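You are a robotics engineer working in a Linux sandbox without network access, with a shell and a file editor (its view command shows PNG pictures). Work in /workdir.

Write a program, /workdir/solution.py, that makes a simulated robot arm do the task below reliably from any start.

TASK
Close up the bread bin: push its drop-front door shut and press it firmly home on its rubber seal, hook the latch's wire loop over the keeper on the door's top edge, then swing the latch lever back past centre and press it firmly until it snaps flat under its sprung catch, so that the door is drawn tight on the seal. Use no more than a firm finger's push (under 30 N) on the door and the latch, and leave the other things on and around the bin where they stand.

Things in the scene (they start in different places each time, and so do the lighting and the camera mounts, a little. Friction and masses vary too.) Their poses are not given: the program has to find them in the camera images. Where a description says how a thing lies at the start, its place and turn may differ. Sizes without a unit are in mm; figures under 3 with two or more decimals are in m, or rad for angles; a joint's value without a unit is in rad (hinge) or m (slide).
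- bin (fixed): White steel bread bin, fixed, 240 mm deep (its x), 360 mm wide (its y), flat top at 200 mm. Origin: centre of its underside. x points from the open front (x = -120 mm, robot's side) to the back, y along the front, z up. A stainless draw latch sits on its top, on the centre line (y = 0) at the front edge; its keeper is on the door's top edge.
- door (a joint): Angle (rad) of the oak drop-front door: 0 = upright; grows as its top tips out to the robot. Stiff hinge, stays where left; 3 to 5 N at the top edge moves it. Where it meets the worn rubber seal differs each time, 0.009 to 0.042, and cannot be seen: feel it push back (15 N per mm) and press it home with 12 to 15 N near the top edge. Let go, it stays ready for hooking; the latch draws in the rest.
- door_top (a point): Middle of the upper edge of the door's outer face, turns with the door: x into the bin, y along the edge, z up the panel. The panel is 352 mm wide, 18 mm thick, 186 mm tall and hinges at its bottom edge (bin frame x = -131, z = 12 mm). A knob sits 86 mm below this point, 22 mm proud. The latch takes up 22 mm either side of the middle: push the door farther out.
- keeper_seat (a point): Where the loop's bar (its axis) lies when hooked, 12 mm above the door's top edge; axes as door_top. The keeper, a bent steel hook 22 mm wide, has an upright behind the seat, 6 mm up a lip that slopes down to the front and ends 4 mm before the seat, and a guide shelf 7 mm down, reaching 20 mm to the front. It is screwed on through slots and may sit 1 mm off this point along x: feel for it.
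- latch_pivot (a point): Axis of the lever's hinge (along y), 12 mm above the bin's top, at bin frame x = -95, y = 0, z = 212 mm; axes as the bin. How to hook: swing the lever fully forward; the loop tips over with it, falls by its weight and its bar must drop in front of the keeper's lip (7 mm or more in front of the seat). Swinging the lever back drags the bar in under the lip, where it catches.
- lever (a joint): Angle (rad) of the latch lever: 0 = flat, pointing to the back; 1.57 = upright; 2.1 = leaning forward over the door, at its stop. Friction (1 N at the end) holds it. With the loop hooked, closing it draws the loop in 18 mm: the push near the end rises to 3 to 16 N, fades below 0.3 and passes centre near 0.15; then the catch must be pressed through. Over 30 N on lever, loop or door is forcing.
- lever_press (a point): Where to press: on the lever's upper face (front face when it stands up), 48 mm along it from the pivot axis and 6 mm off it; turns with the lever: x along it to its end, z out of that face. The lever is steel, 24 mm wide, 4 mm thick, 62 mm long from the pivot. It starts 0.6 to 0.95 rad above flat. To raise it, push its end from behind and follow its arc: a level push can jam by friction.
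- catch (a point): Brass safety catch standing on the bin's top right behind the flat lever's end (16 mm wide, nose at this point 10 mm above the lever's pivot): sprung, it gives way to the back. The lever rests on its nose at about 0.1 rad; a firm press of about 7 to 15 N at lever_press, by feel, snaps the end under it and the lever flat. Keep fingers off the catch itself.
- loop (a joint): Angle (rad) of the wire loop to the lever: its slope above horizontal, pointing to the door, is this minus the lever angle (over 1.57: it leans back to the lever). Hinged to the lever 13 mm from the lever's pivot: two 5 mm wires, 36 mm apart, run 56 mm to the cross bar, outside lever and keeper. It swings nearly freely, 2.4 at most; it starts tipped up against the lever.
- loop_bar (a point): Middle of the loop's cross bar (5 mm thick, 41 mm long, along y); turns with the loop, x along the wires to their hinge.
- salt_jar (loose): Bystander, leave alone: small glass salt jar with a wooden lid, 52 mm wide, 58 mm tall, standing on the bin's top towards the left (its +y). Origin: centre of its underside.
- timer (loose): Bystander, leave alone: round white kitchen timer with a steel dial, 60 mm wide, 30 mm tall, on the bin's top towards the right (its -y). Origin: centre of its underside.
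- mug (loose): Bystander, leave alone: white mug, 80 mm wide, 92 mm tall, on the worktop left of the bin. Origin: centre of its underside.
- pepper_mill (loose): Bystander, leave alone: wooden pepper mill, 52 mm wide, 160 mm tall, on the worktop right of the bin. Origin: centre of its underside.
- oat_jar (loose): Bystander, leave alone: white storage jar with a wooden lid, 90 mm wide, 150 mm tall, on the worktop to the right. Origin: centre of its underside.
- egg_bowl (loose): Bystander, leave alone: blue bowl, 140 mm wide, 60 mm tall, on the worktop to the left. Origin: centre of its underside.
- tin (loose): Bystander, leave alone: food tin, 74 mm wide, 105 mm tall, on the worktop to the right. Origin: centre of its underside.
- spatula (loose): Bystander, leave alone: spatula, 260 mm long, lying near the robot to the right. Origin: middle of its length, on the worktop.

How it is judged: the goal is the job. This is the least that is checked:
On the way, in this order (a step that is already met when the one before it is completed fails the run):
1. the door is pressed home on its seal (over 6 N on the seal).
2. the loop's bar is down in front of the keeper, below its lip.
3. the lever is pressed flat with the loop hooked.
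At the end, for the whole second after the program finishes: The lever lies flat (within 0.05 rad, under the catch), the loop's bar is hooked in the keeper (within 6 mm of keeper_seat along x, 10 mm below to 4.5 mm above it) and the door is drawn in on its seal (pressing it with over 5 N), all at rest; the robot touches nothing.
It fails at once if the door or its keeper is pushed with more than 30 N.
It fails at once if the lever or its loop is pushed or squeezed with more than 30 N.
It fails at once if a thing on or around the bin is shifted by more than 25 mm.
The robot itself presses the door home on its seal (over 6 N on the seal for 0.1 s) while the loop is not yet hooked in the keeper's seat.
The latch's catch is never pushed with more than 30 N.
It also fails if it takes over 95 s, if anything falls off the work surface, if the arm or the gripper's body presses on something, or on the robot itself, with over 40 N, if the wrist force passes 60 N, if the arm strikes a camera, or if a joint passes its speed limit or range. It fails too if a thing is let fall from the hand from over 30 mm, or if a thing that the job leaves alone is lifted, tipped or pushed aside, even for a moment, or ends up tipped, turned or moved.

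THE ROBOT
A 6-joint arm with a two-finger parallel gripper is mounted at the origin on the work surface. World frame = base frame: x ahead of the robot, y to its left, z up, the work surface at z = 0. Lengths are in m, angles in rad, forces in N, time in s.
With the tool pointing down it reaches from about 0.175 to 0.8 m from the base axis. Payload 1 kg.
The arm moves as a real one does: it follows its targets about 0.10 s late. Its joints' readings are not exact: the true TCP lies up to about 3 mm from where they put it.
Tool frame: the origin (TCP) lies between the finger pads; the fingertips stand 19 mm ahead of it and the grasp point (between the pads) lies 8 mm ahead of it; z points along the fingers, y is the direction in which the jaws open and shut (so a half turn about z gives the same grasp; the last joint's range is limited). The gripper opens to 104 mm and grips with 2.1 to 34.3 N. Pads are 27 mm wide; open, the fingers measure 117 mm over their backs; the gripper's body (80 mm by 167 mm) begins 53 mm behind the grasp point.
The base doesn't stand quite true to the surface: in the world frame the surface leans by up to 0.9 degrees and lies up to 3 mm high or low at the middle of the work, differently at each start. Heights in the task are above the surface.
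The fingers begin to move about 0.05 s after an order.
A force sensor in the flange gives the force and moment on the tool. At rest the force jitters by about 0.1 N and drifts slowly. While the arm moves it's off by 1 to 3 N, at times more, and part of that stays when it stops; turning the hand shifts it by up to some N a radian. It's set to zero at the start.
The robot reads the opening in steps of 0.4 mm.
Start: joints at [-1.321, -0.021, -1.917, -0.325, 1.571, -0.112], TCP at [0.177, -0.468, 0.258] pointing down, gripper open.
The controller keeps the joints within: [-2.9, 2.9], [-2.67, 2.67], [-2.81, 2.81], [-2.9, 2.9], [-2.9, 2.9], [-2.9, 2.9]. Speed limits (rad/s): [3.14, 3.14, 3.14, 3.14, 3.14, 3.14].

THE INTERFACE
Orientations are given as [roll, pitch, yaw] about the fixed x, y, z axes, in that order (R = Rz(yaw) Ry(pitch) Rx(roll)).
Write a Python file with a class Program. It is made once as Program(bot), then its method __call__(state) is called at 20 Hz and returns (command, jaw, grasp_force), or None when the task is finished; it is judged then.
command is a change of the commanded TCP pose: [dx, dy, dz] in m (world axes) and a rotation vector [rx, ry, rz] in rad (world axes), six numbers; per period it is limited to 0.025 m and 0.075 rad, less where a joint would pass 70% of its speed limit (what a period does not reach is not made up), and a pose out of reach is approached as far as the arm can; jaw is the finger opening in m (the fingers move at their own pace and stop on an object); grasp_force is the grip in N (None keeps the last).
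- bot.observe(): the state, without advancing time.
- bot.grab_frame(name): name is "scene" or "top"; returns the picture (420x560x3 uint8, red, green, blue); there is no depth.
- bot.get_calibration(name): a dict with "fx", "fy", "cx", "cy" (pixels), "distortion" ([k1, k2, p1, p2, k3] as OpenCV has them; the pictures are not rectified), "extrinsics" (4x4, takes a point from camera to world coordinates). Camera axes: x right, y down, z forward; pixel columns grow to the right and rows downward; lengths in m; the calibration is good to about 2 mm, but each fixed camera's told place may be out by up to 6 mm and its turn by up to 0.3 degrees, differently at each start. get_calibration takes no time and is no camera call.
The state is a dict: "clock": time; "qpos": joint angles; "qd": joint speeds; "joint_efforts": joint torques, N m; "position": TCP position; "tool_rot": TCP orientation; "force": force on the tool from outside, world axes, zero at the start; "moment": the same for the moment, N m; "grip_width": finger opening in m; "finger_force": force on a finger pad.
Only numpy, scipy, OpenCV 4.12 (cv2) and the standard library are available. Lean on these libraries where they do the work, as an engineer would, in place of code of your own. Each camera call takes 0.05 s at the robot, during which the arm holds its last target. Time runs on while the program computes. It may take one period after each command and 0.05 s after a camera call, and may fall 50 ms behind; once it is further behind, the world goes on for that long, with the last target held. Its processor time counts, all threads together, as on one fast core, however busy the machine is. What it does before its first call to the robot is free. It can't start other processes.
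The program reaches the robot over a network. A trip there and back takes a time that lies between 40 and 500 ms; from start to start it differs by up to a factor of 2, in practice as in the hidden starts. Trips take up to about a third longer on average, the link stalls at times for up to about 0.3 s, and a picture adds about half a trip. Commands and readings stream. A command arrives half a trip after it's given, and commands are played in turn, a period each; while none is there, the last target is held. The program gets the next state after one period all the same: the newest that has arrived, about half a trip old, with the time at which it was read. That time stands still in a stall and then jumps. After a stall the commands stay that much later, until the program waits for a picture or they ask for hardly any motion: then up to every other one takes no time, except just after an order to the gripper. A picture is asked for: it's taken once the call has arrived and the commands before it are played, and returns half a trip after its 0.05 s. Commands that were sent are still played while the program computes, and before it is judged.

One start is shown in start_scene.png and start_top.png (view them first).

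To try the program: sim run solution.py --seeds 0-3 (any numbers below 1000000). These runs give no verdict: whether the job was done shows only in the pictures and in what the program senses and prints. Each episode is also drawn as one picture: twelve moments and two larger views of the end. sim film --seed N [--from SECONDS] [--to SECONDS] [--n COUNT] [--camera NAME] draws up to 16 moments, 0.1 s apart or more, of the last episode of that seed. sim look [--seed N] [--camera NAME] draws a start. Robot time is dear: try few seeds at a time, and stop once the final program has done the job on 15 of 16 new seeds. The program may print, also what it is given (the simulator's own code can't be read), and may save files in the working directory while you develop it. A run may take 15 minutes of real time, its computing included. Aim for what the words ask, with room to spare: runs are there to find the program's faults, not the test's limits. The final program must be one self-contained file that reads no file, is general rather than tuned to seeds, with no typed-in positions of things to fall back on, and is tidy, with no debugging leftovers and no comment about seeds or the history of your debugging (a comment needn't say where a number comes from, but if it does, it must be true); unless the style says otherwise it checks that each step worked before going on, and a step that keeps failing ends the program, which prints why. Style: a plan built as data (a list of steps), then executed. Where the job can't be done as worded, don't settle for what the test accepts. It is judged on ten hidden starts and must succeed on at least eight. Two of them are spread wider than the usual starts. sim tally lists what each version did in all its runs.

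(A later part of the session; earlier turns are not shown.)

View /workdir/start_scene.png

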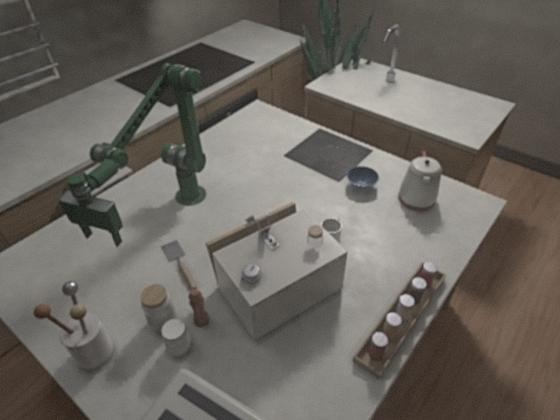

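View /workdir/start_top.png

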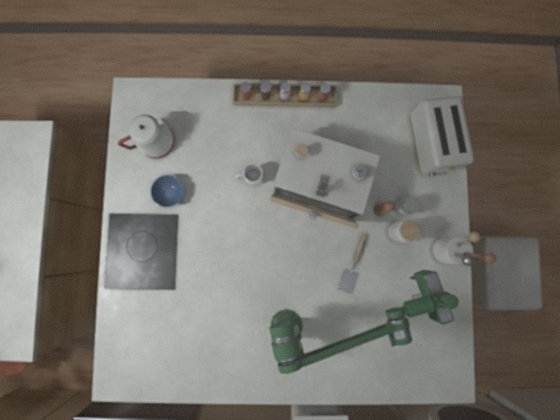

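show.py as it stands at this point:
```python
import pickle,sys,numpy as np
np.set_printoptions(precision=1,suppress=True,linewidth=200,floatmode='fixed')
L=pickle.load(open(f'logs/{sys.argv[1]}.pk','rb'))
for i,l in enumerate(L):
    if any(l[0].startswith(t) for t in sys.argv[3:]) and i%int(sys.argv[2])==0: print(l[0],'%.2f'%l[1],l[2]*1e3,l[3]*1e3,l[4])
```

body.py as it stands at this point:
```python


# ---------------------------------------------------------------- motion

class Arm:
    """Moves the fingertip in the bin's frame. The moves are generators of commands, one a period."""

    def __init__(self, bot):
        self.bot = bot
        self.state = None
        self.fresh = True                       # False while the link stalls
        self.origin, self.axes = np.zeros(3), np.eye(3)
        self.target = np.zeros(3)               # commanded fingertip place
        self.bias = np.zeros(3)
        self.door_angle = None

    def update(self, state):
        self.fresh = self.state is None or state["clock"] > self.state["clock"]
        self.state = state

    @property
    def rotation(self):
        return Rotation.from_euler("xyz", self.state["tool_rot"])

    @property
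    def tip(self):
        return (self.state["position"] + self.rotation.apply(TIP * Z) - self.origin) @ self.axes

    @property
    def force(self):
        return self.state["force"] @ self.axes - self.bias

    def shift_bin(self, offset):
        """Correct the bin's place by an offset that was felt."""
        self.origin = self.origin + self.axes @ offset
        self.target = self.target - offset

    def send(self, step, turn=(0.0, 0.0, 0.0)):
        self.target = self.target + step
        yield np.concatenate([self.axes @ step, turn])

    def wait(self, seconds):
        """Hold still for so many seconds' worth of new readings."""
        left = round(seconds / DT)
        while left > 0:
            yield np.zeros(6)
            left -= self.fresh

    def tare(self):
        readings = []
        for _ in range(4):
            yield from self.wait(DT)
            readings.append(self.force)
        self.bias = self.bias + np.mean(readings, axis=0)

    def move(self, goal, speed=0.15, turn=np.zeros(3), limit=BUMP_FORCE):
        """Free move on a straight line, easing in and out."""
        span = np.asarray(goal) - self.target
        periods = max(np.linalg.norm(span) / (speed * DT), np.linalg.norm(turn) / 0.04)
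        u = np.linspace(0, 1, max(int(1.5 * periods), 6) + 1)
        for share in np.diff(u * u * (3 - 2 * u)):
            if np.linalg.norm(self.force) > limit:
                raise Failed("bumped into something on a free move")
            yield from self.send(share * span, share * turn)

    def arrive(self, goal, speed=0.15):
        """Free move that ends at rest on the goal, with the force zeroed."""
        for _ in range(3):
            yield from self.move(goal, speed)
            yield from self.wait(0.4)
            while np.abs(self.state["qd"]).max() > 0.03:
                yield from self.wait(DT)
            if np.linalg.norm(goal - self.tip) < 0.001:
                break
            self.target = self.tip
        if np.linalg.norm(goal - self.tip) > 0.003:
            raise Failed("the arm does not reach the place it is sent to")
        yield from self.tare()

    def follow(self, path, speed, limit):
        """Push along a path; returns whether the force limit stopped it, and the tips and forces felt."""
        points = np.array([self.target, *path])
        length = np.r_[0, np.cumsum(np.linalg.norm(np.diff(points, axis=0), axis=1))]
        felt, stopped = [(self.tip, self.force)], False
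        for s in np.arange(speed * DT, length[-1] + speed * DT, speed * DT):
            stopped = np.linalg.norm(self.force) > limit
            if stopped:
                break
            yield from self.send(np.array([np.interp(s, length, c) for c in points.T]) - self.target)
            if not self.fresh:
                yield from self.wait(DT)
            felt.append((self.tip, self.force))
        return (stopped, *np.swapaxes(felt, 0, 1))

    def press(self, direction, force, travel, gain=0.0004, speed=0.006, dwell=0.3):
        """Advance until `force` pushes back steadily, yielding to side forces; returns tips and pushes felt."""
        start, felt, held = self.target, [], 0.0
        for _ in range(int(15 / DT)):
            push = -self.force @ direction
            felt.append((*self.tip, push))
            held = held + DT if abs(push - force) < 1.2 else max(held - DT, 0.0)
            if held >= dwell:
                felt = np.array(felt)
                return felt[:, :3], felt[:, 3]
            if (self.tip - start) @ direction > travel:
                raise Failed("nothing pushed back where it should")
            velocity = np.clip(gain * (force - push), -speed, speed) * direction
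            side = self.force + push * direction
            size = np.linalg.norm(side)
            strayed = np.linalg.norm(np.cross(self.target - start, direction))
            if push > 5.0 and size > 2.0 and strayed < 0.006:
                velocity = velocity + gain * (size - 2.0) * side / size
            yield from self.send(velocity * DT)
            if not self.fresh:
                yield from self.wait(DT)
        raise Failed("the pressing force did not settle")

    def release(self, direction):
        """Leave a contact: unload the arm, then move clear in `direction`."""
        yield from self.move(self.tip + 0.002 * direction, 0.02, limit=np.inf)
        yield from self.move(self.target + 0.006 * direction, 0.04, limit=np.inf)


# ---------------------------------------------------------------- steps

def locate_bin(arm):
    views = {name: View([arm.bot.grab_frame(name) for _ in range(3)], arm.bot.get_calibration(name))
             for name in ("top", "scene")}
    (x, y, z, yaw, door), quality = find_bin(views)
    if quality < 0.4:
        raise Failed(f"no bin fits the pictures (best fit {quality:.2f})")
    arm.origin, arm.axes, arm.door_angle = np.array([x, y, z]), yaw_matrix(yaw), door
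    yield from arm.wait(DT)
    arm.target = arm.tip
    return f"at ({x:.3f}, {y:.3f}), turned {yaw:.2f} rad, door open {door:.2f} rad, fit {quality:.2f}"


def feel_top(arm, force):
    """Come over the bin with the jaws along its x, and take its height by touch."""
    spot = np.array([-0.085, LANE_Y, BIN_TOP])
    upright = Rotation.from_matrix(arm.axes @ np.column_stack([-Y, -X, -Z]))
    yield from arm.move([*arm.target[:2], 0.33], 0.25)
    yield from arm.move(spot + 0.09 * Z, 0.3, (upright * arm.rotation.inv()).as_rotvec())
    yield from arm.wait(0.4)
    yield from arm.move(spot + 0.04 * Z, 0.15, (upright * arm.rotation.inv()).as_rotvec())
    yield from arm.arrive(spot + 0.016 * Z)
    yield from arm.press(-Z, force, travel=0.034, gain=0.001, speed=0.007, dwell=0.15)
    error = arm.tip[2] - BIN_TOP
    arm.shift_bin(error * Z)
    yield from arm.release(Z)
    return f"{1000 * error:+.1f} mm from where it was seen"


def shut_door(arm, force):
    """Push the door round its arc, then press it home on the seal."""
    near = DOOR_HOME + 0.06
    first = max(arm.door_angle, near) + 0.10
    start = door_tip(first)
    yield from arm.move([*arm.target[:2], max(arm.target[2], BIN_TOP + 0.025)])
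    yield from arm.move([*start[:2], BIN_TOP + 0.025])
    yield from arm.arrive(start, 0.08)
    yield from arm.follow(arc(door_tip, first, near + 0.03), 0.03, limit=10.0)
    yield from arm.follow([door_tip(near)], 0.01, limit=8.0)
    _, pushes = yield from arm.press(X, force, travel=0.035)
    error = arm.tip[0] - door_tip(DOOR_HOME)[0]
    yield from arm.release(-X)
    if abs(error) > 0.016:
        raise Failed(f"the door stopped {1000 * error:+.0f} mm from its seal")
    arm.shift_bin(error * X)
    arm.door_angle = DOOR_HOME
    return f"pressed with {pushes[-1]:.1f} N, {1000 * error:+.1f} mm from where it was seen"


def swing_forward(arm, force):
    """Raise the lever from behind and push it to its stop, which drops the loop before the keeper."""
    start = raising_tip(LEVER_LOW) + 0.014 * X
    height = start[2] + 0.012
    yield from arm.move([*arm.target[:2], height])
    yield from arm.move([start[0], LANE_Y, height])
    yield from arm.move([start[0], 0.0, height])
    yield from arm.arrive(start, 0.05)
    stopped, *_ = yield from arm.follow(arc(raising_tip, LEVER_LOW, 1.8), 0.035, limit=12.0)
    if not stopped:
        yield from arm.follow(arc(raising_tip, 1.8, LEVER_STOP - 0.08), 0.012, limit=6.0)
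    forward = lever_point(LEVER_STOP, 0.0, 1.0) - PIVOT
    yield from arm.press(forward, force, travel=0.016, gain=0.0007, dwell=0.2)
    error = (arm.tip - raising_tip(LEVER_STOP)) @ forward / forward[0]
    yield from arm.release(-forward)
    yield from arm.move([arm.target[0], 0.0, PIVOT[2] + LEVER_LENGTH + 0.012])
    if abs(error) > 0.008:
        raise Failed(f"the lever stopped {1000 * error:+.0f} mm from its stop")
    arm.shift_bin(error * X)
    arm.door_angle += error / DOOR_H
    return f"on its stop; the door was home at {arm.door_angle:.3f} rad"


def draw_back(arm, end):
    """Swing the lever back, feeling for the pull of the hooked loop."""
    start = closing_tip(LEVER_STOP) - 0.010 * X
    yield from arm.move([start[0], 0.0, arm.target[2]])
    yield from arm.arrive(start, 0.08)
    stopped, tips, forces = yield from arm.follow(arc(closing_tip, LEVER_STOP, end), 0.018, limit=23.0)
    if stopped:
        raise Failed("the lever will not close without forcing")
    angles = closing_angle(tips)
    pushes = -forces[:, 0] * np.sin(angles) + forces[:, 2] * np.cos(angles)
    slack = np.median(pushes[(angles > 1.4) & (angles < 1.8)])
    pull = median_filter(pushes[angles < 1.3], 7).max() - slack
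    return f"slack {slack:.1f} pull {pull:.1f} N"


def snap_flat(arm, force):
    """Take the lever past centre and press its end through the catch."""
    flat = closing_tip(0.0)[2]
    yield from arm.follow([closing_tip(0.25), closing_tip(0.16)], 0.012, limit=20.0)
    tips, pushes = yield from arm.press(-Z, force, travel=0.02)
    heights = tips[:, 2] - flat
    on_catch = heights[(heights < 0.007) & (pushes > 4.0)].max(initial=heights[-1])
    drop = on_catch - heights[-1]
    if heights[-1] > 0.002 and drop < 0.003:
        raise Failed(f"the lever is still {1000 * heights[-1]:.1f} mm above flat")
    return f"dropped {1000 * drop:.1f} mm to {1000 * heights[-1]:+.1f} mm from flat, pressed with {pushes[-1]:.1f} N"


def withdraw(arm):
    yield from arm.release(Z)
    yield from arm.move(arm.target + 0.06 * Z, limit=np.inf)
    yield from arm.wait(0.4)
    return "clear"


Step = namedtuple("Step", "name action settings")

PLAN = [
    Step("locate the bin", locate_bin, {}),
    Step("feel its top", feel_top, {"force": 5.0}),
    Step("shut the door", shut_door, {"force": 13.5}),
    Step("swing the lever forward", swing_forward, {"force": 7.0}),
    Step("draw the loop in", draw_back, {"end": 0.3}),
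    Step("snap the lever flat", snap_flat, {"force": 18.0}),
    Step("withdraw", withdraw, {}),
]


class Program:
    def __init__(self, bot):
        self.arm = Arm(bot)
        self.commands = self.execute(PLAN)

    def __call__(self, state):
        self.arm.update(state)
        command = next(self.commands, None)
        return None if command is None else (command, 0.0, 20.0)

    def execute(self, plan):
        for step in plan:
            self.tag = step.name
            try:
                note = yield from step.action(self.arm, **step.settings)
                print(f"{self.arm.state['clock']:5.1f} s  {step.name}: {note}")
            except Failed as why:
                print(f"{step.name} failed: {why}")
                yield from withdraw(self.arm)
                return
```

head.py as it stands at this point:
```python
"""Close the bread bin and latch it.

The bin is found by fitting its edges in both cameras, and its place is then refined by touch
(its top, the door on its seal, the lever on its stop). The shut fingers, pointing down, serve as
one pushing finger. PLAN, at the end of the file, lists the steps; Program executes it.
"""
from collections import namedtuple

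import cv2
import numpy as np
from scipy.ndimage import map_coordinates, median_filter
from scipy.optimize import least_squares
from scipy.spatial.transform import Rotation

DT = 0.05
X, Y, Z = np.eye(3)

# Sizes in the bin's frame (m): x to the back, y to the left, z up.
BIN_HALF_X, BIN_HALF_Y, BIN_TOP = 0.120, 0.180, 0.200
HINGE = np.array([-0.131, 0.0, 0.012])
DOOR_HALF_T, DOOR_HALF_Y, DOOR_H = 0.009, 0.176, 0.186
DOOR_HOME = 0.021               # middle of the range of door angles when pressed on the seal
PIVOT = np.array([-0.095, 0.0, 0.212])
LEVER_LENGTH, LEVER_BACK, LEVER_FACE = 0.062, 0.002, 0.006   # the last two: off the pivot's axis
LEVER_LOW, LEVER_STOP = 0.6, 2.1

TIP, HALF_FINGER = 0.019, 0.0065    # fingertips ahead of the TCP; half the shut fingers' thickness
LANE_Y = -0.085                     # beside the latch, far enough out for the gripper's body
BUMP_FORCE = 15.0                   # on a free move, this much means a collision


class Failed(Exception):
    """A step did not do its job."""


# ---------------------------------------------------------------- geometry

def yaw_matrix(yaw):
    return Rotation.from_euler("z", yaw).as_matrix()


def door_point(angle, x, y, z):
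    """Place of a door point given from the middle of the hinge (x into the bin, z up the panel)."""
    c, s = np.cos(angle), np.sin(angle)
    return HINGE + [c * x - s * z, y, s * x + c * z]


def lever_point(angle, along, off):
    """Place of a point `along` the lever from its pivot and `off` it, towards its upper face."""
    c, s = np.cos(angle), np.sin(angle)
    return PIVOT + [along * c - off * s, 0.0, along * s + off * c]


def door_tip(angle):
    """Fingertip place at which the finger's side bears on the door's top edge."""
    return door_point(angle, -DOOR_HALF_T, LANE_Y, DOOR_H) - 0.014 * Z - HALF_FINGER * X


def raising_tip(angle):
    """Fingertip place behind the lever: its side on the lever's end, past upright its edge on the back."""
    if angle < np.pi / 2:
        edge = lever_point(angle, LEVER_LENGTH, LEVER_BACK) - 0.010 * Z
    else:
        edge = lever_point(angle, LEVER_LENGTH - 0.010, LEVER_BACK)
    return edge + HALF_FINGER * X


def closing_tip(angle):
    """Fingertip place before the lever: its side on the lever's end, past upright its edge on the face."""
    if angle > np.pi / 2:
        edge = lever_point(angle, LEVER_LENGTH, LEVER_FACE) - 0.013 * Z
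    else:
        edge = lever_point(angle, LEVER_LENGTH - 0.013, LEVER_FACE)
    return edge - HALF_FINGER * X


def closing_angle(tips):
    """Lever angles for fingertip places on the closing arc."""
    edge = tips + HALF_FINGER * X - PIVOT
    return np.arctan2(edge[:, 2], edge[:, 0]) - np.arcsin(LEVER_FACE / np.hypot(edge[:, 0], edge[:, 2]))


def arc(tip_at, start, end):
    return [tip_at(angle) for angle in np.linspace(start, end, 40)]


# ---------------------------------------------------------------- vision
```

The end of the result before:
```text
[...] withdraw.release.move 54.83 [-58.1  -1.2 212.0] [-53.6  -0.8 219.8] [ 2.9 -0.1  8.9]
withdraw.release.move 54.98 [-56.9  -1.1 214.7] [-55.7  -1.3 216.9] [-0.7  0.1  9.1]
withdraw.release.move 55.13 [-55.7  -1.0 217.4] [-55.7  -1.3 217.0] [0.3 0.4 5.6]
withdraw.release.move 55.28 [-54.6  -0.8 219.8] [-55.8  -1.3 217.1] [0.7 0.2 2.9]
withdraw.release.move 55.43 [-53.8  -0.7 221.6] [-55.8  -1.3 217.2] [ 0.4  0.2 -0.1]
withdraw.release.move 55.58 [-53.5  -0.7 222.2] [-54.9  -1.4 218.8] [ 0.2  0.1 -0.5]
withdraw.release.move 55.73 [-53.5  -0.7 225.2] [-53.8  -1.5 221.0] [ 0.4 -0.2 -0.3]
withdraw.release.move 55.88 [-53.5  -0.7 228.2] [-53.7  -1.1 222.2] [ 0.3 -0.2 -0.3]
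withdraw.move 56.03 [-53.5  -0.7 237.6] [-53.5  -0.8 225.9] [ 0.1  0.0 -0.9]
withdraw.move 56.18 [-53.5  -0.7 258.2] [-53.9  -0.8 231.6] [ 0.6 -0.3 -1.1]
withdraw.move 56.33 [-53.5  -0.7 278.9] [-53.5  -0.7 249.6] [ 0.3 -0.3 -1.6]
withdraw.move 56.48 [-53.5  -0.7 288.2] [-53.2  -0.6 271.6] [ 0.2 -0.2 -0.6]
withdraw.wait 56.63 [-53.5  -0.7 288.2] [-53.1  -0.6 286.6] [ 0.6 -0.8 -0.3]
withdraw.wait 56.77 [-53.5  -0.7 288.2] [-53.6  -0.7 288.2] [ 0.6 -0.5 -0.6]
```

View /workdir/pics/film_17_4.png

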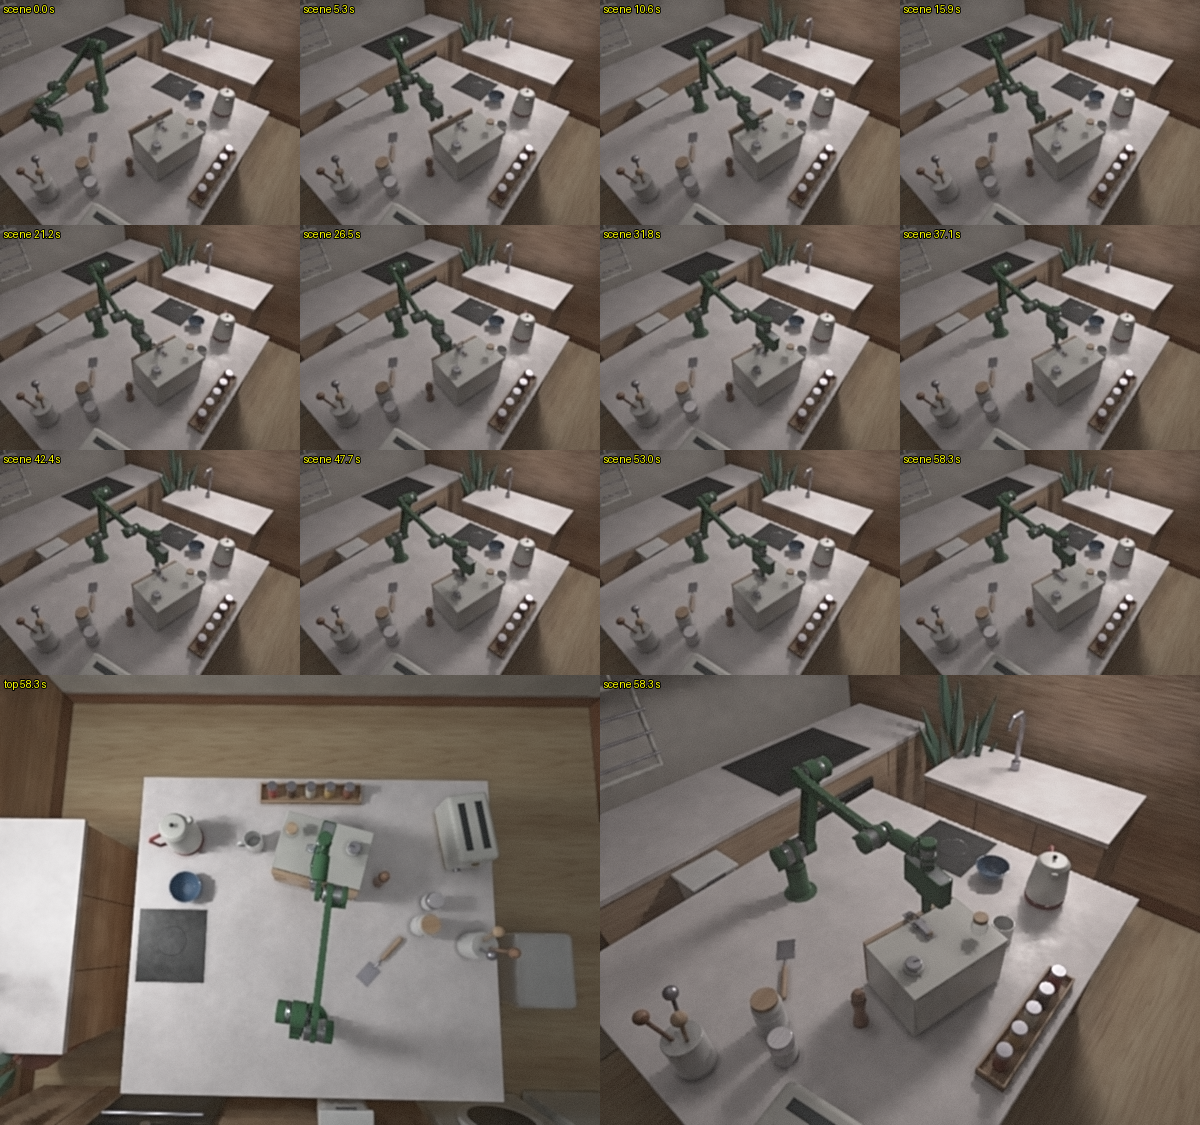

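```bash
cd /workdir; python3 - <<'E'
s=open('body.py').read()
a=s.index('    def arrive'); b=s.index('    def follow')
s=s[:a]+'''    def settle(self):
        yield from self.wait(0.4)
        for _ in range(int(1.0 / DT)):
            if np.abs(self.state["qd"]).max() < 0.03:
                break
            yield from self.wait(DT)

    def arrive(self, goal, speed=0.15):
        """Free move that ends at rest on the goal, with the force zeroed."""
        yield from self.move(goal, speed)
        yield from self.settle()
        if np.linalg.norm(goal - self.tip) > 0.0015:
            self.target = self.tip
            yield from self.move(goal, speed)
            yield from self.settle()
        if np.linalg.norm(goal - self.tip) > 0.007:
            raise Failed("the arm does not reach the place it is sent to")
        yield from self.tare()

'''+s[b:]
a=s.index('    def press'); b=s.index('    def release')
s=s[:a]+'''    def press(self, direction, force, travel, gain=0.0004, dwell=0.3, until=None):
        """Advance until `force` pushes back steadily, or until(tips, pushes); returns those two as felt.

        The arm gives sideways under load, so the target yields to side forces."""
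        start, tips, pushes, held = self.target, np.empty((0, 3)), np.empty(0), 0.0
        for _ in range(int(12 / DT)):
            push = -self.force @ direction
            tips, pushes = np.vstack([tips, self.tip]), np.append(pushes, push)
            held = held + DT if abs(push - force) < 1.0 else max(held - DT, 0.0)
            if held >= dwell or (until and until(tips, pushes)):
                break
            if (self.tip - start) @ direction > travel:
                raise Failed("nothing pushed back where it should")
            velocity = np.clip(gain * (force - push), -CREEP, CREEP) * direction
            side = self.force + push * direction
            size = np.linalg.norm(side)
            strayed = np.linalg.norm(np.cross(self.target - start, direction))
            if push > 5.0 and size > 3.0 and strayed < 0.008:
                velocity = velocity + gain * (size - 3.0) * side / size
            yield from self.send(velocity * DT)
            if not self.fresh:
                yield from self.wait(DT)
        if pushes[-1] < 0.5 * force and not until:
            raise Failed("the pressing force did not build up")
        return tips, pushes

'''+s[b:]
s=s.replace("gain=0.001, speed=0.007, dwell=0.15","gain=0.0012, dwell=0.15")
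s=s.replace("        self.door_angle = None\n","        self.door_angle = None                  # as last seen or felt\n        self.door_felt = None                   # world place of the fingertip on the shut door\n")
s=s.replace("""    _, pushes = yield from arm.press(X, force, travel=0.035)
""","""    tips, pushes = yield from arm.press(X, force, travel=0.035)
    arm.door_felt = arm.origin + arm.axes @ tips[pushes < DOOR_TOUCH][-1]
""")
a=s.index('def snap_flat'); b=s.index('def withdraw')
s=s[:a]+'''def snap_flat(arm, most, hold):
    """Take the lever past centre, press harder until its end snaps through the catch, and hold it flat."""
    flat = closing_tip(0.0)[2]

    def drop(tips, pushes):
        on_catch = (tips[:, 2] < flat + 0.007) & (pushes > 3.0)
        return tips[on_catch, 2].max(initial=tips[-1, 2]) - tips[-1, 2]

    yield from arm.follow([closing_tip(0.4), closing_tip(0.3), closing_tip(0.16)], 0.014, limit=23.0)
    tips, pushes = yield from arm.press(-Z, most, travel=0.02, gain=0.0005, dwell=0.6,
                                        until=lambda *felt: drop(*felt) > 0.003)
    dropped = drop(tips, pushes)
    yield from arm.press(-Z, hold, travel=0.015, gain=0.0007)
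    height = arm.tip[2] - flat
    if height > 0.003 or (dropped < 0.003 and height > 0.001):
        raise Failed(f"the lever is still {1000 * height:.1f} mm above flat")
    return f"snapped at {pushes.max():.1f} N, now {1000 * height:+.1f} mm from flat"


def check_drawn(arm):
    """Feel the door again: only a hooked loop can have drawn it in further than it was pushed."""
    before = (arm.door_felt - arm.origin) @ arm.axes
    start = before - 0.006 * X
    yield from arm.release(Z)
    yield from arm.move([*arm.target[:2], 0.245])
    yield from arm.move([start[0] - 0.004, LANE_Y, 0.245])
    yield from arm.move(start - 0.004 * X, 0.12)
    yield from arm.arrive(start, 0.05)
    tips, pushes = yield from arm.press(X, DOOR_TOUCH + 4.0, travel=0.02, gain=0.0005,
                                        until=lambda _, pushes: pushes[-1] > DOOR_TOUCH)
    drawn = tips[pushes < DOOR_TOUCH][-1, 0] - before[0]
    yield from arm.release(-X)
    if drawn < 0.0005:
        raise Failed("the door has not been drawn in, so the loop is not hooked")
    return f"by {1000 * drawn:.1f} mm"


'''+s[b:]
s=s.replace('{"end": 0.3}','{"end": 0.55}').replace('{"force": 18.0}),','{"most": 23.0, "hold": 12.0}),\n    Step("check the door is drawn in", check_drawn, {}),')
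open('body.py','w').write(s)
s=open('head.py').read()
s=s.replace("LEVER_FACE) - 0.013 * Z","LEVER_FACE) - 0.011 * Z").replace("LEVER_LENGTH - 0.013","LEVER_LENGTH - 0.011")
s=s.replace("BUMP_FORCE = 15.0 ","CREEP = 0.006                       # top speed when feeling for a contact\nDOOR_TOUCH = 8.0                    # the door's place is read at this push, above its hinge's friction\nBUMP_FORCE = 15.0 ")
open('head.py','w').write(s)
E
cat head.py vis2.py body.py wrap.py > exp.py; time sim run exp.py --seeds 1,4,5,6
```

```text
seed 1: ran (57.1 s, 1.18 s of it while the program computed)
  peaks (forces smoothed over 0.04 s; joint_speed as a share of its limit): {'wrist_N': 14.63, 'joint_speed': 0.23}
  printed:
      2.1 s  locate the bin: at (0.664, 0.048), turned 0.27 rad, door open 0.21 rad, fit 0.61
     11.8 s  feel its top: +0.6 mm from where it was seen
     25.2 s  shut the door: pressed with 12.6 N, +1.3 mm from where it was seen
     35.4 s  swing the lever forward: on its stop; the door was home at 0.029 rad
     42.3 s  draw the loop in: slack 1.2 pull 3.2 N
     47.5 s  snap the lever flat: snapped at 11.5 N, now -0.6 mm from flat
     54.0 s  check the door is drawn in: by 2.4 mm
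     55.7 s  withdraw: clear
    LOG 3236_535
seed 4: ran (57.2 s, 1.55 s of it while the program computed)
  peaks (forces smoothed over 0.04 s; joint_speed as a share of its limit): {'wrist_N': 16.44, 'joint_speed': 0.31}
  printed:
      2.4 s  locate the bin: at (0.682, -0.028), turned -0.25 rad, door open 0.23 rad, fit 0.74
     12.4 s  feel its top: -1.0 mm from where it was seen
     26.1 s  shut the door: pressed with 12.6 N, +7.7 mm from where it was seen
     36.5 s  swing the lever forward: on its stop; the door was home at 0.015 rad
     43.4 s  draw the loop in: slack 1.2 pull 1.2 N
     47.9 s  snap the lever flat: snapped at 14.9 N, now -1.2 mm from flat
     54.2 s  check the door is drawn in: by 1.0 mm
     55.8 s  withdraw: clear
    LOG 3189_433
seed 5: ran (55.06 s, 0.91 s of it while the program computed)
  peaks (forces smoothed over 0.04 s; joint_speed as a share of its limit): {'wrist_N': 13.93, 'joint_speed': 0.32}
  printed:
      1.7 s  locate the bin: at (0.675, 0.135), turned -0.13 rad, door open 0.16 rad, fit 0.66
     12.3 s  feel its top: -2.2 mm from where it was seen
     23.6 s  shut the door: pressed with 12.6 N, -2.9 mm from where it was seen
     33.4 s  swing the lever forward: on its stop; the door was home at 0.042 rad
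     40.5 s  draw the loop in: slack 1.0 pull 5.9 N
     45.4 s  snap the lever flat: snapped at 10.5 N, now +0.5 mm from flat
     52.1 s  check the door is drawn in: by 3.8 mm
     53.7 s  withdraw: clear
    LOG 3142_437
seed 6: ran (55.26 s, 1.27 s of it while the program computed)
  peaks (forces smoothed over 0.04 s; joint_speed as a share of its limit): {'wrist_N': 14.7, 'joint_speed': 0.28}
  printed:
      2.2 s  locate the bin: at (0.661, -0.054), turned -0.07 rad, door open 0.30 rad, fit 0.70
     11.8 s  feel its top: -1.3 mm from where it was seen
     25.1 s  shut the door: pressed with 12.5 N, +1.3 mm from where it was seen
     34.9 s  swing the lever forward: on its stop; the door was home at 0.028 rad
     41.8 s  draw the loop in: slack 1.2 pull 2.0 N
     45.9 s  snap the lever flat: snapped at 11.3 N, now -0.6 mm from flat
     52.2 s  check the door is drawn in: by 1.9 mm
     53.9 s  withdraw: clear
    LOG 3579_339
seed 1 drawn, picture: /workdir/pics/film_21_1.png
seed 4 drawn, picture: /workdir/pics/film_21_4.png
seed 5 drawn, picture: /workdir/pics/film_21_5.png
seed 6 drawn, picture: /workdir/pics/film_21_6.png
4 run

real	1m9.426s
user	0m0.038s
sys	0m0.004s
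```

```bash
cd /workdir; python3 show.py 3142_437 3 shut_door.follow shut_door.press swing_forward.follow swing_forward.press draw_back.fol snap check_drawn.press;  sim film --seed 5 --from 27 --to 47 --n 6
```

```text
shut_door.follow 15.26 [-189.9  -85.0  176.7] [-194.3  -84.9  175.2] [-0.2  0.1  0.0]
shut_door.follow 15.40 [-188.5  -85.0  177.1] [-193.1  -84.7  174.6] [ 0.6  0.0 -0.8]
shut_door.follow 15.55 [-184.2  -85.0  178.3] [-191.1  -84.6  175.7] [ 0.2  0.3 -0.7]
shut_door.follow 15.70 [-179.8  -85.0  179.4] [-187.5  -84.7  177.0] [-0.0 -0.4 -1.3]
shut_door.follow 15.85 [-175.4  -85.0  180.3] [-183.0  -84.8  178.3] [ 0.4  0.3 -0.8]
shut_door.follow 16.00 [-171.0  -85.0  181.2] [-178.5  -84.9  179.4] [-0.0 -0.4 -0.5]
shut_door.follow 16.16 [-167.0  -85.0  181.9] [-174.2  -85.0  180.2] [-3.9 -1.1  1.1]
shut_door.follow 16.30 [-165.6  -85.0  182.1] [-170.1  -85.0  180.9] [-2.8 -0.3  1.0]
shut_door.follow 16.46 [-164.1  -85.0  182.3] [-167.0  -85.0  181.4] [-2.2 -0.2  0.5]
shut_door.follow 16.60 [-162.6  -85.0  182.5] [-165.5  -84.9  181.7] [-2.2  0.2  0.1]
shut_door.follow 16.75 [-161.5  -85.0  182.7] [-163.9  -84.9  181.9] [-3.1 -0.5  0.5]
shut_door.press 16.90 [-160.9  -85.0  182.7] [-162.4  -84.9  182.1] [-2.9 -0.3  0.2]
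shut_door.press 17.05 [-160.2  -85.0  182.7] [-161.4  -84.9  182.2] [-2.7 -0.5 -0.4]
shut_door.press 17.20 [-159.6  -85.0  182.7] [-160.7  -84.9  182.3] [-2.7 -0.1 -0.2]
shut_door.press 17.35 [-158.9  -85.0  182.7] [-160.0  -84.9  182.4] [-2.7  0.1 -0.4]
shut_door.press 17.50 [-158.3  -85.0  182.7] [-159.3  -84.9  182.5] [-2.5  0.0 -0.4]
shut_door.press 17.66 [-157.6  -85.0  182.7] [-158.5  -85.0  182.5] [-2.7 -0.2 -0.4]
shut_door.press 17.80 [-157.0  -85.0  182.7] [-157.9  -84.9  182.6] [-2.5 -0.3 -0.4]
shut_door.press 17.95 [-156.3  -85.0  182.7] [-157.2  -84.9  182.7] [-2.2 -0.2 -0.0]
shut_door.press 18.11 [-155.6  -85.0  182.7] [-156.5  -84.9  182.7] [-2.0 -0.4  0.3]
shut_door.press 18.25 [-155.0  -85.0  182.7] [-155.8  -85.0  182.8] [-2.5 -0.5  0.6]
shut_door.press 18.40 [-154.3  -85.0  182.7] [-155.1  -84.9  182.8] [-2.8 -0.2  1.4]
shut_door.press 18.56 [-153.7  -85.0  182.7] [-154.4  -84.9  182.8] [-2.2 -0.1  1.4]
shut_door.press 18.71 [-153.0  -85.0  182.7] [-154.0  -84.9  182.6] [-3.8 -0.3  2.5]
shut_door.press 18.86 [-152.6  -85.0  182.7] [-153.7  -84.9  182.6] [-7.1 -1.1  4.5]
shut_door.press 19.00 [-152.3  -85.0  182.9] [-153.5  -84.9  182.6] [-9.1 -1.5  5.7]
shut_door.press 19.15 [-152.1  -85.1  183.0] [-153.5  -84.9  182.6] [-10.4  -1.5   6.1]
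shut_door.press 19.31 [-151.9  -85.1  183.3] [-153.5  -84.9  182.6] [-10.7  -1.6   6.3]
shut_door.press 19.45 [-151.7  -85.2  183.5] [-153.4  -84.9  182.6] [-10.8  -1.4   6.3]
shut_door.press 19.60 [-151.6  -85.2  183.6] [-153.4  -84.9  182.6] [-10.7  -1.7   6.0]
shut_door.press 19.75 [-151.4  -85.3  183.8] [-153.4  -84.9  182.6] [-10.6  -1.7   6.2]
shut_door.press 19.91 [-151.3  -85.4  184.0] [-153.4  -84.9  182.6] [-11.0  -1.7   6.0]
shut_door.press 20.06 [-151.1  -85.4  184.2] [-153.4  -84.8  182.6] [-11.3  -1.8   5.5]
shut_door.press 20.20 [-151.0  -85.5  184.4] [-153.4  -84.9  182.7] [-11.5  -1.7   5.7]
shut_door.press 20.36 [-150.9  -85.5  184.5] [-153.4  -84.8  182.7] [-11.4  -1.8   5.5]
shut_door.press 20.51 [-150.8  -85.6  184.7] [-153.4  -84.9  182.7] [-11.5  -1.6   5.0]
shut_door.press 20.65 [-150.6  -85.6  184.8] [-153.4  -84.9  182.7] [-11.3  -1.7   5.2]
shut_door.press 20.81 [-150.5  -85.6  184.9] [-153.4  -84.8  182.7] [-11.8  -1.6   5.1]
shut_door.press 20.95 [-150.4  -85.7  185.1] [-153.4  -84.9  182.7] [-11.7  -1.6   5.0]
shut_door.press 21.11 [-150.3  -85.7  185.2] [-153.4  -84.9  182.7] [-11.9  -1.6   4.9]
shut_door.press 21.26 [-150.2  -85.8  185.3] [-153.4  -84.9  182.7] [-11.7  -1.4   4.8]
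shut_door.press 21.41 [-150.1  -85.8  185.4] [-153.4  -84.9  182.7] [-11.8  -1.4   4.9]
shut_door.press 21.55 [-150.0  -85.8  185.5] [-153.4  -84.9  182.7] [-11.8  -1.5   4.9]
shut_door.press 21.71 [-149.9  -85.9  185.6] [-153.4  -84.9  182.7] [-12.1  -1.2   4.5]
shut_door.press 21.86 [-149.9  -85.9  185.8] [-153.4  -84.9  182.7] [-12.1  -1.3   4.7]
shut_door.press 22.00 [-149.8  -85.9  185.8] [-153.4  -84.9  182.7] [-12.1  -1.3   4.4]
shut_door.press 22.15 [-149.7  -85.9  185.9] [-153.4  -84.9  182.7] [-12.3  -1.0   4.7]
shut_door.press 22.31 [-149.6  -86.0  186.0] [-153.4  -84.9  182.7] [-12.2  -1.0   4.2]
shut_door.press 22.45 [-149.6  -86.0  186.1] [-153.3  -84.9  182.7] [-12.5  -0.9   4.2]
shut_door.press 22.60 [-149.5  -86.0  186.2] [-153.4  -84.9  182.7] [-12.6  -1.0   4.4]
swing_forward.follow 27.41 [-29.7   0.0 238.7] [-24.6   0.1 238.3] [ 0.1 -0.1  0.3]
swing_forward.follow 27.56 [-35.0   0.0 238.7] [-28.2  -0.8 236.4] [0.3 0.0 0.1]
swing_forward.follow 27.71 [-39.5   0.0 240.1] [-33.4  -0.7 237.5] [ 0.0 -0.2 -0.3]
swing_forward.follow 27.85 [-42.9   0.0 244.1] [-38.3  -0.3 238.4] [ 0.0 -0.6 -0.9]
swing_forward.follow 28.00 [-46.6   0.0 247.8] [-41.6  -0.2 242.5] [ 1.3 -0.2 -0.5]
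swing_forward.follow 28.16 [-50.6   0.0 251.1] [-45.5  -0.2 246.6] [ 0.5  0.2 -1.3]
swing_forward.follow 28.30 [-54.9   0.0 254.2] [-49.3  -0.3 249.8] [ 0.8  0.0 -0.8]
swing_forward.follow 28.46 [-59.5   0.0 256.8] [-53.8  -0.3 253.2] [ 1.1 -0.3 -1.1]
swing_forward.follow 28.60 [-64.2   0.0 259.1] [-58.0  -0.3 255.8] [ 0.2  0.3 -1.1]
swing_forward.follow 28.75 [-69.1   0.0 260.9] [-62.7  -0.3 258.1] [ 0.6 -0.1 -0.8]
swing_forward.follow 28.90 [-74.2   0.0 262.4] [-67.5  -0.3 260.1] [ 0.2 -0.3 -1.1]
swing_forward.follow 29.05 [-79.3   0.0 263.3] [-72.5  -0.3 261.7] [ 0.9 -0.3 -1.0]
swing_forward.follow 29.21 [-84.5   0.0 263.9] [-78.1  -0.3 262.8] [ 1.5  0.1 -0.4]
swing_forward.follow 29.35 [-89.8   0.0 264.0] [-83.0  -0.3 263.5] [ 0.1 -0.4 -0.9]
swing_forward.follow 29.51 [-95.0   0.0 263.6] [-88.5  -0.3 263.8] [ 1.0  0.2 -0.7]
swing_forward.follow 29.66 [-100.2    0.0  262.7] [-93.6  -0.3 263.6] [ 1.0 -0.1 -0.8]
swing_forward.follow 29.80 [-102.8    0.0  262.0] [-98.4  -0.4 262.9] [ 0.5 -0.1 -0.6]
swing_forward.follow 29.96 [-104.6    0.0  261.5] [-102.3   -0.3  262.1] [ 1.8 -0.4 -0.4]
swing_forward.follow 30.11 [-106.3    0.0  260.9] [-104.1   -0.2  261.5] [ 1.0  0.1 -0.2]
swing_forward.follow 30.25 [-107.9    0.0  260.3] [-105.8   -0.1  261.0] [ 1.4 -0.2 -0.5]
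swing_forward.follow 30.41 [-109.6    0.0  259.6] [-107.6   -0.0  260.3] [ 1.4 -0.3 -0.2]
swing_forward.follow 30.56 [-111.2    0.0  258.8] [-109.3    0.0  259.6] [1.7 0.0 0.0]
swing_forward.follow 30.71 [-112.8    0.0  258.0] [-110.9    0.1  258.9] [ 1.2 -0.1 -0.2]
swing_forward.press 30.85 [-113.3    0.0  257.8] [-112.5    0.1  258.1] [ 1.1 -0.3 -0.2]
swing_forward.press 31.00 [-113.8    0.0  257.4] [-113.3    0.1  257.7] [ 1.3 -0.1 -0.6]
swing_forward.press 31.16 [-114.3    0.0  257.2] [-113.5    0.1  257.7] [ 2.7  0.3 -0.3]
swing_forward.press 31.31 [-114.6    0.0  256.9] [-113.6    0.0  257.7] [ 4.6  0.6 -0.2]
swing_forward.press 31.45 [-114.8    0.0  256.8] [-113.7   -0.0  257.7] [ 6.2  0.8 -0.5]
swing_forward.press 31.60 [-114.9    0.0  256.6] [-113.7   -0.0  257.8] [ 6.7  1.0 -0.7]
swing_forward.press 31.75 [-115.0    0.1  256.4] [-113.7   -0.0  257.7] [ 6.6  0.9 -0.6]
swing_forward.press 31.91 [-115.1    0.1  256.3] [-113.7   -0.0  257.8] [ 6.9  0.9 -0.2]
swing_forward.press 32.05 [-115.2    0.1  256.2] [-113.7   -0.0  257.7] [ 6.9  0.8 -0.1]
swing_forward.press 32.20 [-115.2    0.1  256.1] [-113.7   -0.0  257.8] [ 6.8  0.7 -0.0]
swing_forward.press 32.35 [-115.3    0.1  256.0] [-113.7   -0.0  257.7] [ 6.8  0.7 -0.1]
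draw_back.follow 35.05 [-145.3    0.0  251.5] [-148.1    0.1  251.4] [-0.1 -0.1  0.4]
draw_back.follow 35.21 [-142.6    0.0  251.5] [-147.2    0.3  249.7] [ 0.3 -0.4 -0.5]
draw_back.follow 35.36 [-139.9    0.0  251.5] [-144.1    0.5  250.5] [-0.1 -0.2 -0.0]
draw_back.follow 35.50 [-137.3    0.0  251.9] [-141.2    0.3  250.9] [0.2 0.1 0.1]
draw_back.follow 35.65 [-135.1    0.0  253.4] [-138.5    0.2  251.2] [-0.1 -0.7 -0.5]
draw_back.follow 35.80 [-132.8    0.0  254.9] [-136.4    0.3  252.3] [-1.2 -0.5 -0.5]
draw_back.follow 35.95 [-130.4    0.0  256.2] [-134.0    0.3  253.9] [-0.8 -0.6 -0.4]
draw_back.follow 36.10 [-128.0    0.0  257.4] [-131.5    0.3  255.3] [-0.3 -0.1 -0.6]
draw_back.follow 36.25 [-125.5    0.0  258.5] [-129.1    0.2  256.6] [-0.5 -0.2 -0.5]
draw_back.follow 36.40 [-123.0    0.0  259.4] [-126.6    0.2  257.8] [-0.8 -0.5 -0.6]
draw_back.follow 36.55 [-120.5    0.0  260.3] [-124.1    0.2  258.8] [-0.8 -0.7 -1.0]
draw_back.follow 36.70 [-117.9    0.0  261.1] [-121.5    0.1  259.8] [-0.6 -0.2 -0.5]
draw_back.follow 36.85 [-115.3    0.0  261.7] [-118.9    0.1  260.6] [-0.8 -0.5 -0.9]
draw_back.follow 37.00 [-112.6    0.0  262.3] [-116.3    0.1  261.3] [-0.9 -0.2 -1.1]
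draw_back.follow 37.15 [-109.9    0.0  262.7] [-113.7    0.1  261.9] [-0.8 -0.1 -1.5]
draw_back.follow.wait 37.19 [-109.1    0.0  262.8] [-112.9    0.1  262.0] [-0.9 -0.3 -0.6]
draw_back.follow 37.45 [-108.2    0.0  262.9] [-110.1    0.1  262.5] [-1.0 -0.2 -0.6]
draw_back.follow 37.60 [-105.5    0.0  263.2] [-109.5    0.0  262.6] [-0.6 -0.4 -0.6]
draw_back.follow 37.75 [-102.8    0.0  263.3] [-108.2    0.1  262.7] [-0.7 -0.5 -0.5]
draw_back.follow 37.91 [-100.1    0.0  263.3] [-105.5    0.0  262.9] [-0.9 -0.3 -0.4]
draw_back.follow 38.05 [-97.4   0.0 263.2] [-103.0    0.1  263.0] [-1.1  0.4 -0.6]
draw_back.follow 38.21 [-94.7   0.0 262.9] [-100.4    0.1  263.0] [-2.6 -0.8 -0.1]
draw_back.follow 38.36 [-92.0   0.0 262.5] [-97.7   0.1 262.8] [-2.7 -0.8 -0.1]
draw_back.follow 38.50 [-89.4   0.0 261.9] [-95.2   0.1 262.5] [-3.7 -1.2  0.4]
draw_back.follow 38.66 [-86.8   0.0 261.2] [-92.4   0.2 262.1] [-5.3 -1.1  0.8]
draw_back.follow 38.80 [-84.2   0.0 260.4] [-89.9   0.2 261.5] [-5.6 -1.2  1.1]
draw_back.follow 38.95 [-81.7   0.0 259.4] [-87.4   0.2 260.9] [-6.0 -0.9  1.1]
draw_back.follow 39.11 [-79.2   0.0 258.3] [-84.8   0.2 260.0] [-5.9 -1.7  2.1]
draw_back.follow 39.26 [-76.8   0.0 257.0] [-82.5   0.2 259.1] [-6.1 -1.4  2.2]
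draw_back.follow 39.40 [-74.5   0.0 255.7] [-80.2   0.3 258.0] [-6.7 -1.3  2.2]
draw_back.follow 39.56 [-72.3   0.0 254.2] [-77.7   0.3 256.8] [-7.0 -1.2  2.5]
draw_back.follow 39.71 [-70.1   0.0 252.6] [-75.4   0.3 255.4] [-6.8 -1.2  2.5]
draw_back.follow 39.86 [-68.0   0.0 250.9] [-73.1   0.3 254.0] [-6.9 -1.1  2.3]
draw_back.follow 40.00 [-66.0   0.0 249.1] [-71.0   0.3 252.5] [-6.9 -1.1  2.5]
draw_back.follow 40.15 [-64.1   0.0 247.2] [-68.9   0.4 250.8] [-6.3 -1.2  2.1]
draw_back.follow 40.30 [-62.3   0.0 245.1] [-66.9   0.4 248.9] [-6.6 -1.2  1.9]
snap_flat.follow 40.45 [-60.8   0.0 243.2] [-64.7   0.5 247.4] [-5.7 -0.9  2.1]
snap_flat.follow 40.61 [-59.6   0.0 241.4] [-62.5   0.6 245.7] [-4.6 -0.5  2.2]
snap_flat.follow 40.76 [-58.4   0.0 239.7] [-60.8   0.6 243.8] [-4.0 -0.4  2.7]
snap_flat.follow 40.90 [-57.3   0.0 238.0] [-59.5   0.6 242.0] [-3.9  0.3  2.9]
snap_flat.follow 41.06 [-56.2   0.0 236.1] [-58.2   0.6 240.0] [-2.4  0.6  2.8]
snap_flat.follow 41.21 [-55.3   0.0 234.3] [-57.1   0.5 238.1] [-1.7  1.4  2.3]
snap_flat.follow 41.36 [-54.4   0.0 232.4] [-56.0   0.4 236.2] [-1.1  1.3  2.2]
snap_flat.follow 41.51 [-53.7   0.0 230.4] [-55.0  -0.1 234.3] [-0.1  0.9  1.5]
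snap_flat.follow 41.66 [-53.0   0.0 228.4] [-54.0  -0.6 232.3] [-0.5  0.5  0.6]
snap_flat.follow 41.80 [-52.2   0.0 226.4] [-53.0  -0.8 230.7] [-0.1 -0.4  0.8]
snap_flat.press 41.95 [-52.1   0.0 225.4] [-52.5  -0.9 228.4] [ 0.1 -0.0  0.3]
snap_flat.press 42.11 [-52.1   0.0 224.5] [-52.1  -1.0 226.1] [-0.0 -0.2 -0.0]
snap_flat.press 42.25 [-52.1   0.0 223.6] [-52.0  -0.7 225.2] [ 0.2 -0.1 -0.0]
snap_flat.press 42.41 [-52.1   0.0 222.7] [-52.1  -0.5 224.3] [ 0.1 -0.4 -0.2]
snap_flat.press 42.55 [-52.1   0.0 221.8] [-52.0  -0.4 223.7] [-0.7 -0.7  0.8]
snap_flat.press 42.70 [-52.1   0.0 220.9] [-51.9  -0.4 223.4] [-2.3 -0.9  2.8]
snap_flat.press 42.85 [-52.1   0.0 220.0] [-51.8  -0.3 223.1] [-3.8 -1.8  4.7]
snap_flat.press 43.00 [-52.2  -0.1 219.1] [-51.6  -0.2 222.9] [-5.0 -2.1  6.3]
snap_flat.press 43.16 [-52.5  -0.2 218.2] [-51.5  -0.2 222.8] [-6.2 -2.6  7.6]
snap_flat.press 43.30 [-52.8  -0.3 217.3] [-51.4  -0.2 222.6] [-7.2 -3.0  9.6]
snap_flat.press 43.46 [-52.9  -0.3 216.4] [-51.5  -0.2 220.6] [0.8 0.1 1.0]
snap_flat.press 43.61 [-52.9  -0.3 215.8] [-52.0  -0.2 218.6] [-2.6 -1.3  6.7]
snap_flat.press 43.75 [-53.1  -0.4 215.4] [-52.0  -0.1 218.5] [-4.8 -2.5  8.7]
snap_flat.press 43.90 [-53.4  -0.6 215.2] [-51.9  -0.1 218.5] [-6.6 -2.7 10.6]
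snap_flat.press 44.05 [-53.9  -0.8 215.2] [-51.9  -0.1 218.4] [-7.1 -2.9 11.5]
snap_flat.press 44.21 [-54.2  -0.9 215.0] [-51.9  -0.1 218.5] [-4.9 -2.6 10.8]
snap_flat.press 44.35 [-54.3  -1.0 214.9] [-52.0  -0.1 218.5] [-3.1 -2.1 10.0]
snap_flat.press 44.50 [-54.3  -1.0 214.6] [-52.0  -0.1 218.5] [-1.9 -1.9  9.7]
snap_flat.press 44.66 [-54.3  -1.0 214.4] [-52.0  -0.2 218.5] [-2.1 -1.6 10.1]
snap_flat.press 44.80 [-54.3  -1.0 214.2] [-52.0  -0.1 218.5] [-2.5 -1.9 10.7]
snap_flat.press 44.96 [-54.4  -1.0 214.1] [-52.0  -0.1 218.5] [-2.9 -2.1 10.7]
snap_flat.press 45.11 [-54.4  -1.0 214.0] [-52.0  -0.1 218.5] [-3.0 -2.0 11.0]
snap_flat.press 45.26 [-54.5  -1.1 213.9] [-52.0  -0.1 218.5] [-3.0 -2.1 11.2]
check_drawn.press 49.61 [-159.7  -84.9  182.6] [-160.7  -84.8  182.4] [ 0.2 -0.1 -0.2]
check_drawn.press 49.75 [-158.8  -84.9  182.6] [-160.1  -84.8  182.4] [-0.4 -0.2  0.7]
check_drawn.press 49.91 [-157.9  -84.9  182.6] [-159.2  -84.8  182.4] [-0.2  0.1  0.6]
check_drawn.press 50.05 [-157.0  -84.9  182.6] [-158.3  -84.8  182.4] [-0.0 -0.2  0.5]
check_drawn.press 50.20 [-156.1  -84.9  182.6] [-157.5  -84.8  182.3] [-0.1 -0.1  0.6]
check_drawn.press 50.36 [-155.2  -84.9  182.6] [-156.5  -84.8  182.3] [-0.1  0.2  0.7]
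check_drawn.press 50.50 [-154.3  -84.9  182.6] [-155.7  -84.8  182.4] [-0.0  0.5  0.1]
check_drawn.press 50.65 [-153.4  -84.9  182.6] [-154.8  -84.8  182.4] [0.1 0.7 0.1]
check_drawn.press 50.80 [-152.5  -84.9  182.6] [-153.9  -84.8  182.4] [ 0.2  0.2 -0.2]
check_drawn.press 50.95 [-151.6  -84.9  182.6] [-153.0  -84.8  182.4] [ 0.1  0.5 -0.3]
check_drawn.press 51.11 [-150.7  -84.9  182.6] [-152.0  -84.8  182.4] [ 0.3  0.2 -0.3]
check_drawn.press 51.26 [-149.8  -84.9  182.6] [-151.1  -84.8  182.3] [ 0.0  0.3 -0.1]
check_drawn.press 51.41 [-149.2  -84.9  182.6] [-150.8  -84.8  182.2] [-6.3 -0.8  3.7]
picture: /workdir/pics/part_0_5.png
```

View /workdir/pics/part_0_5.png

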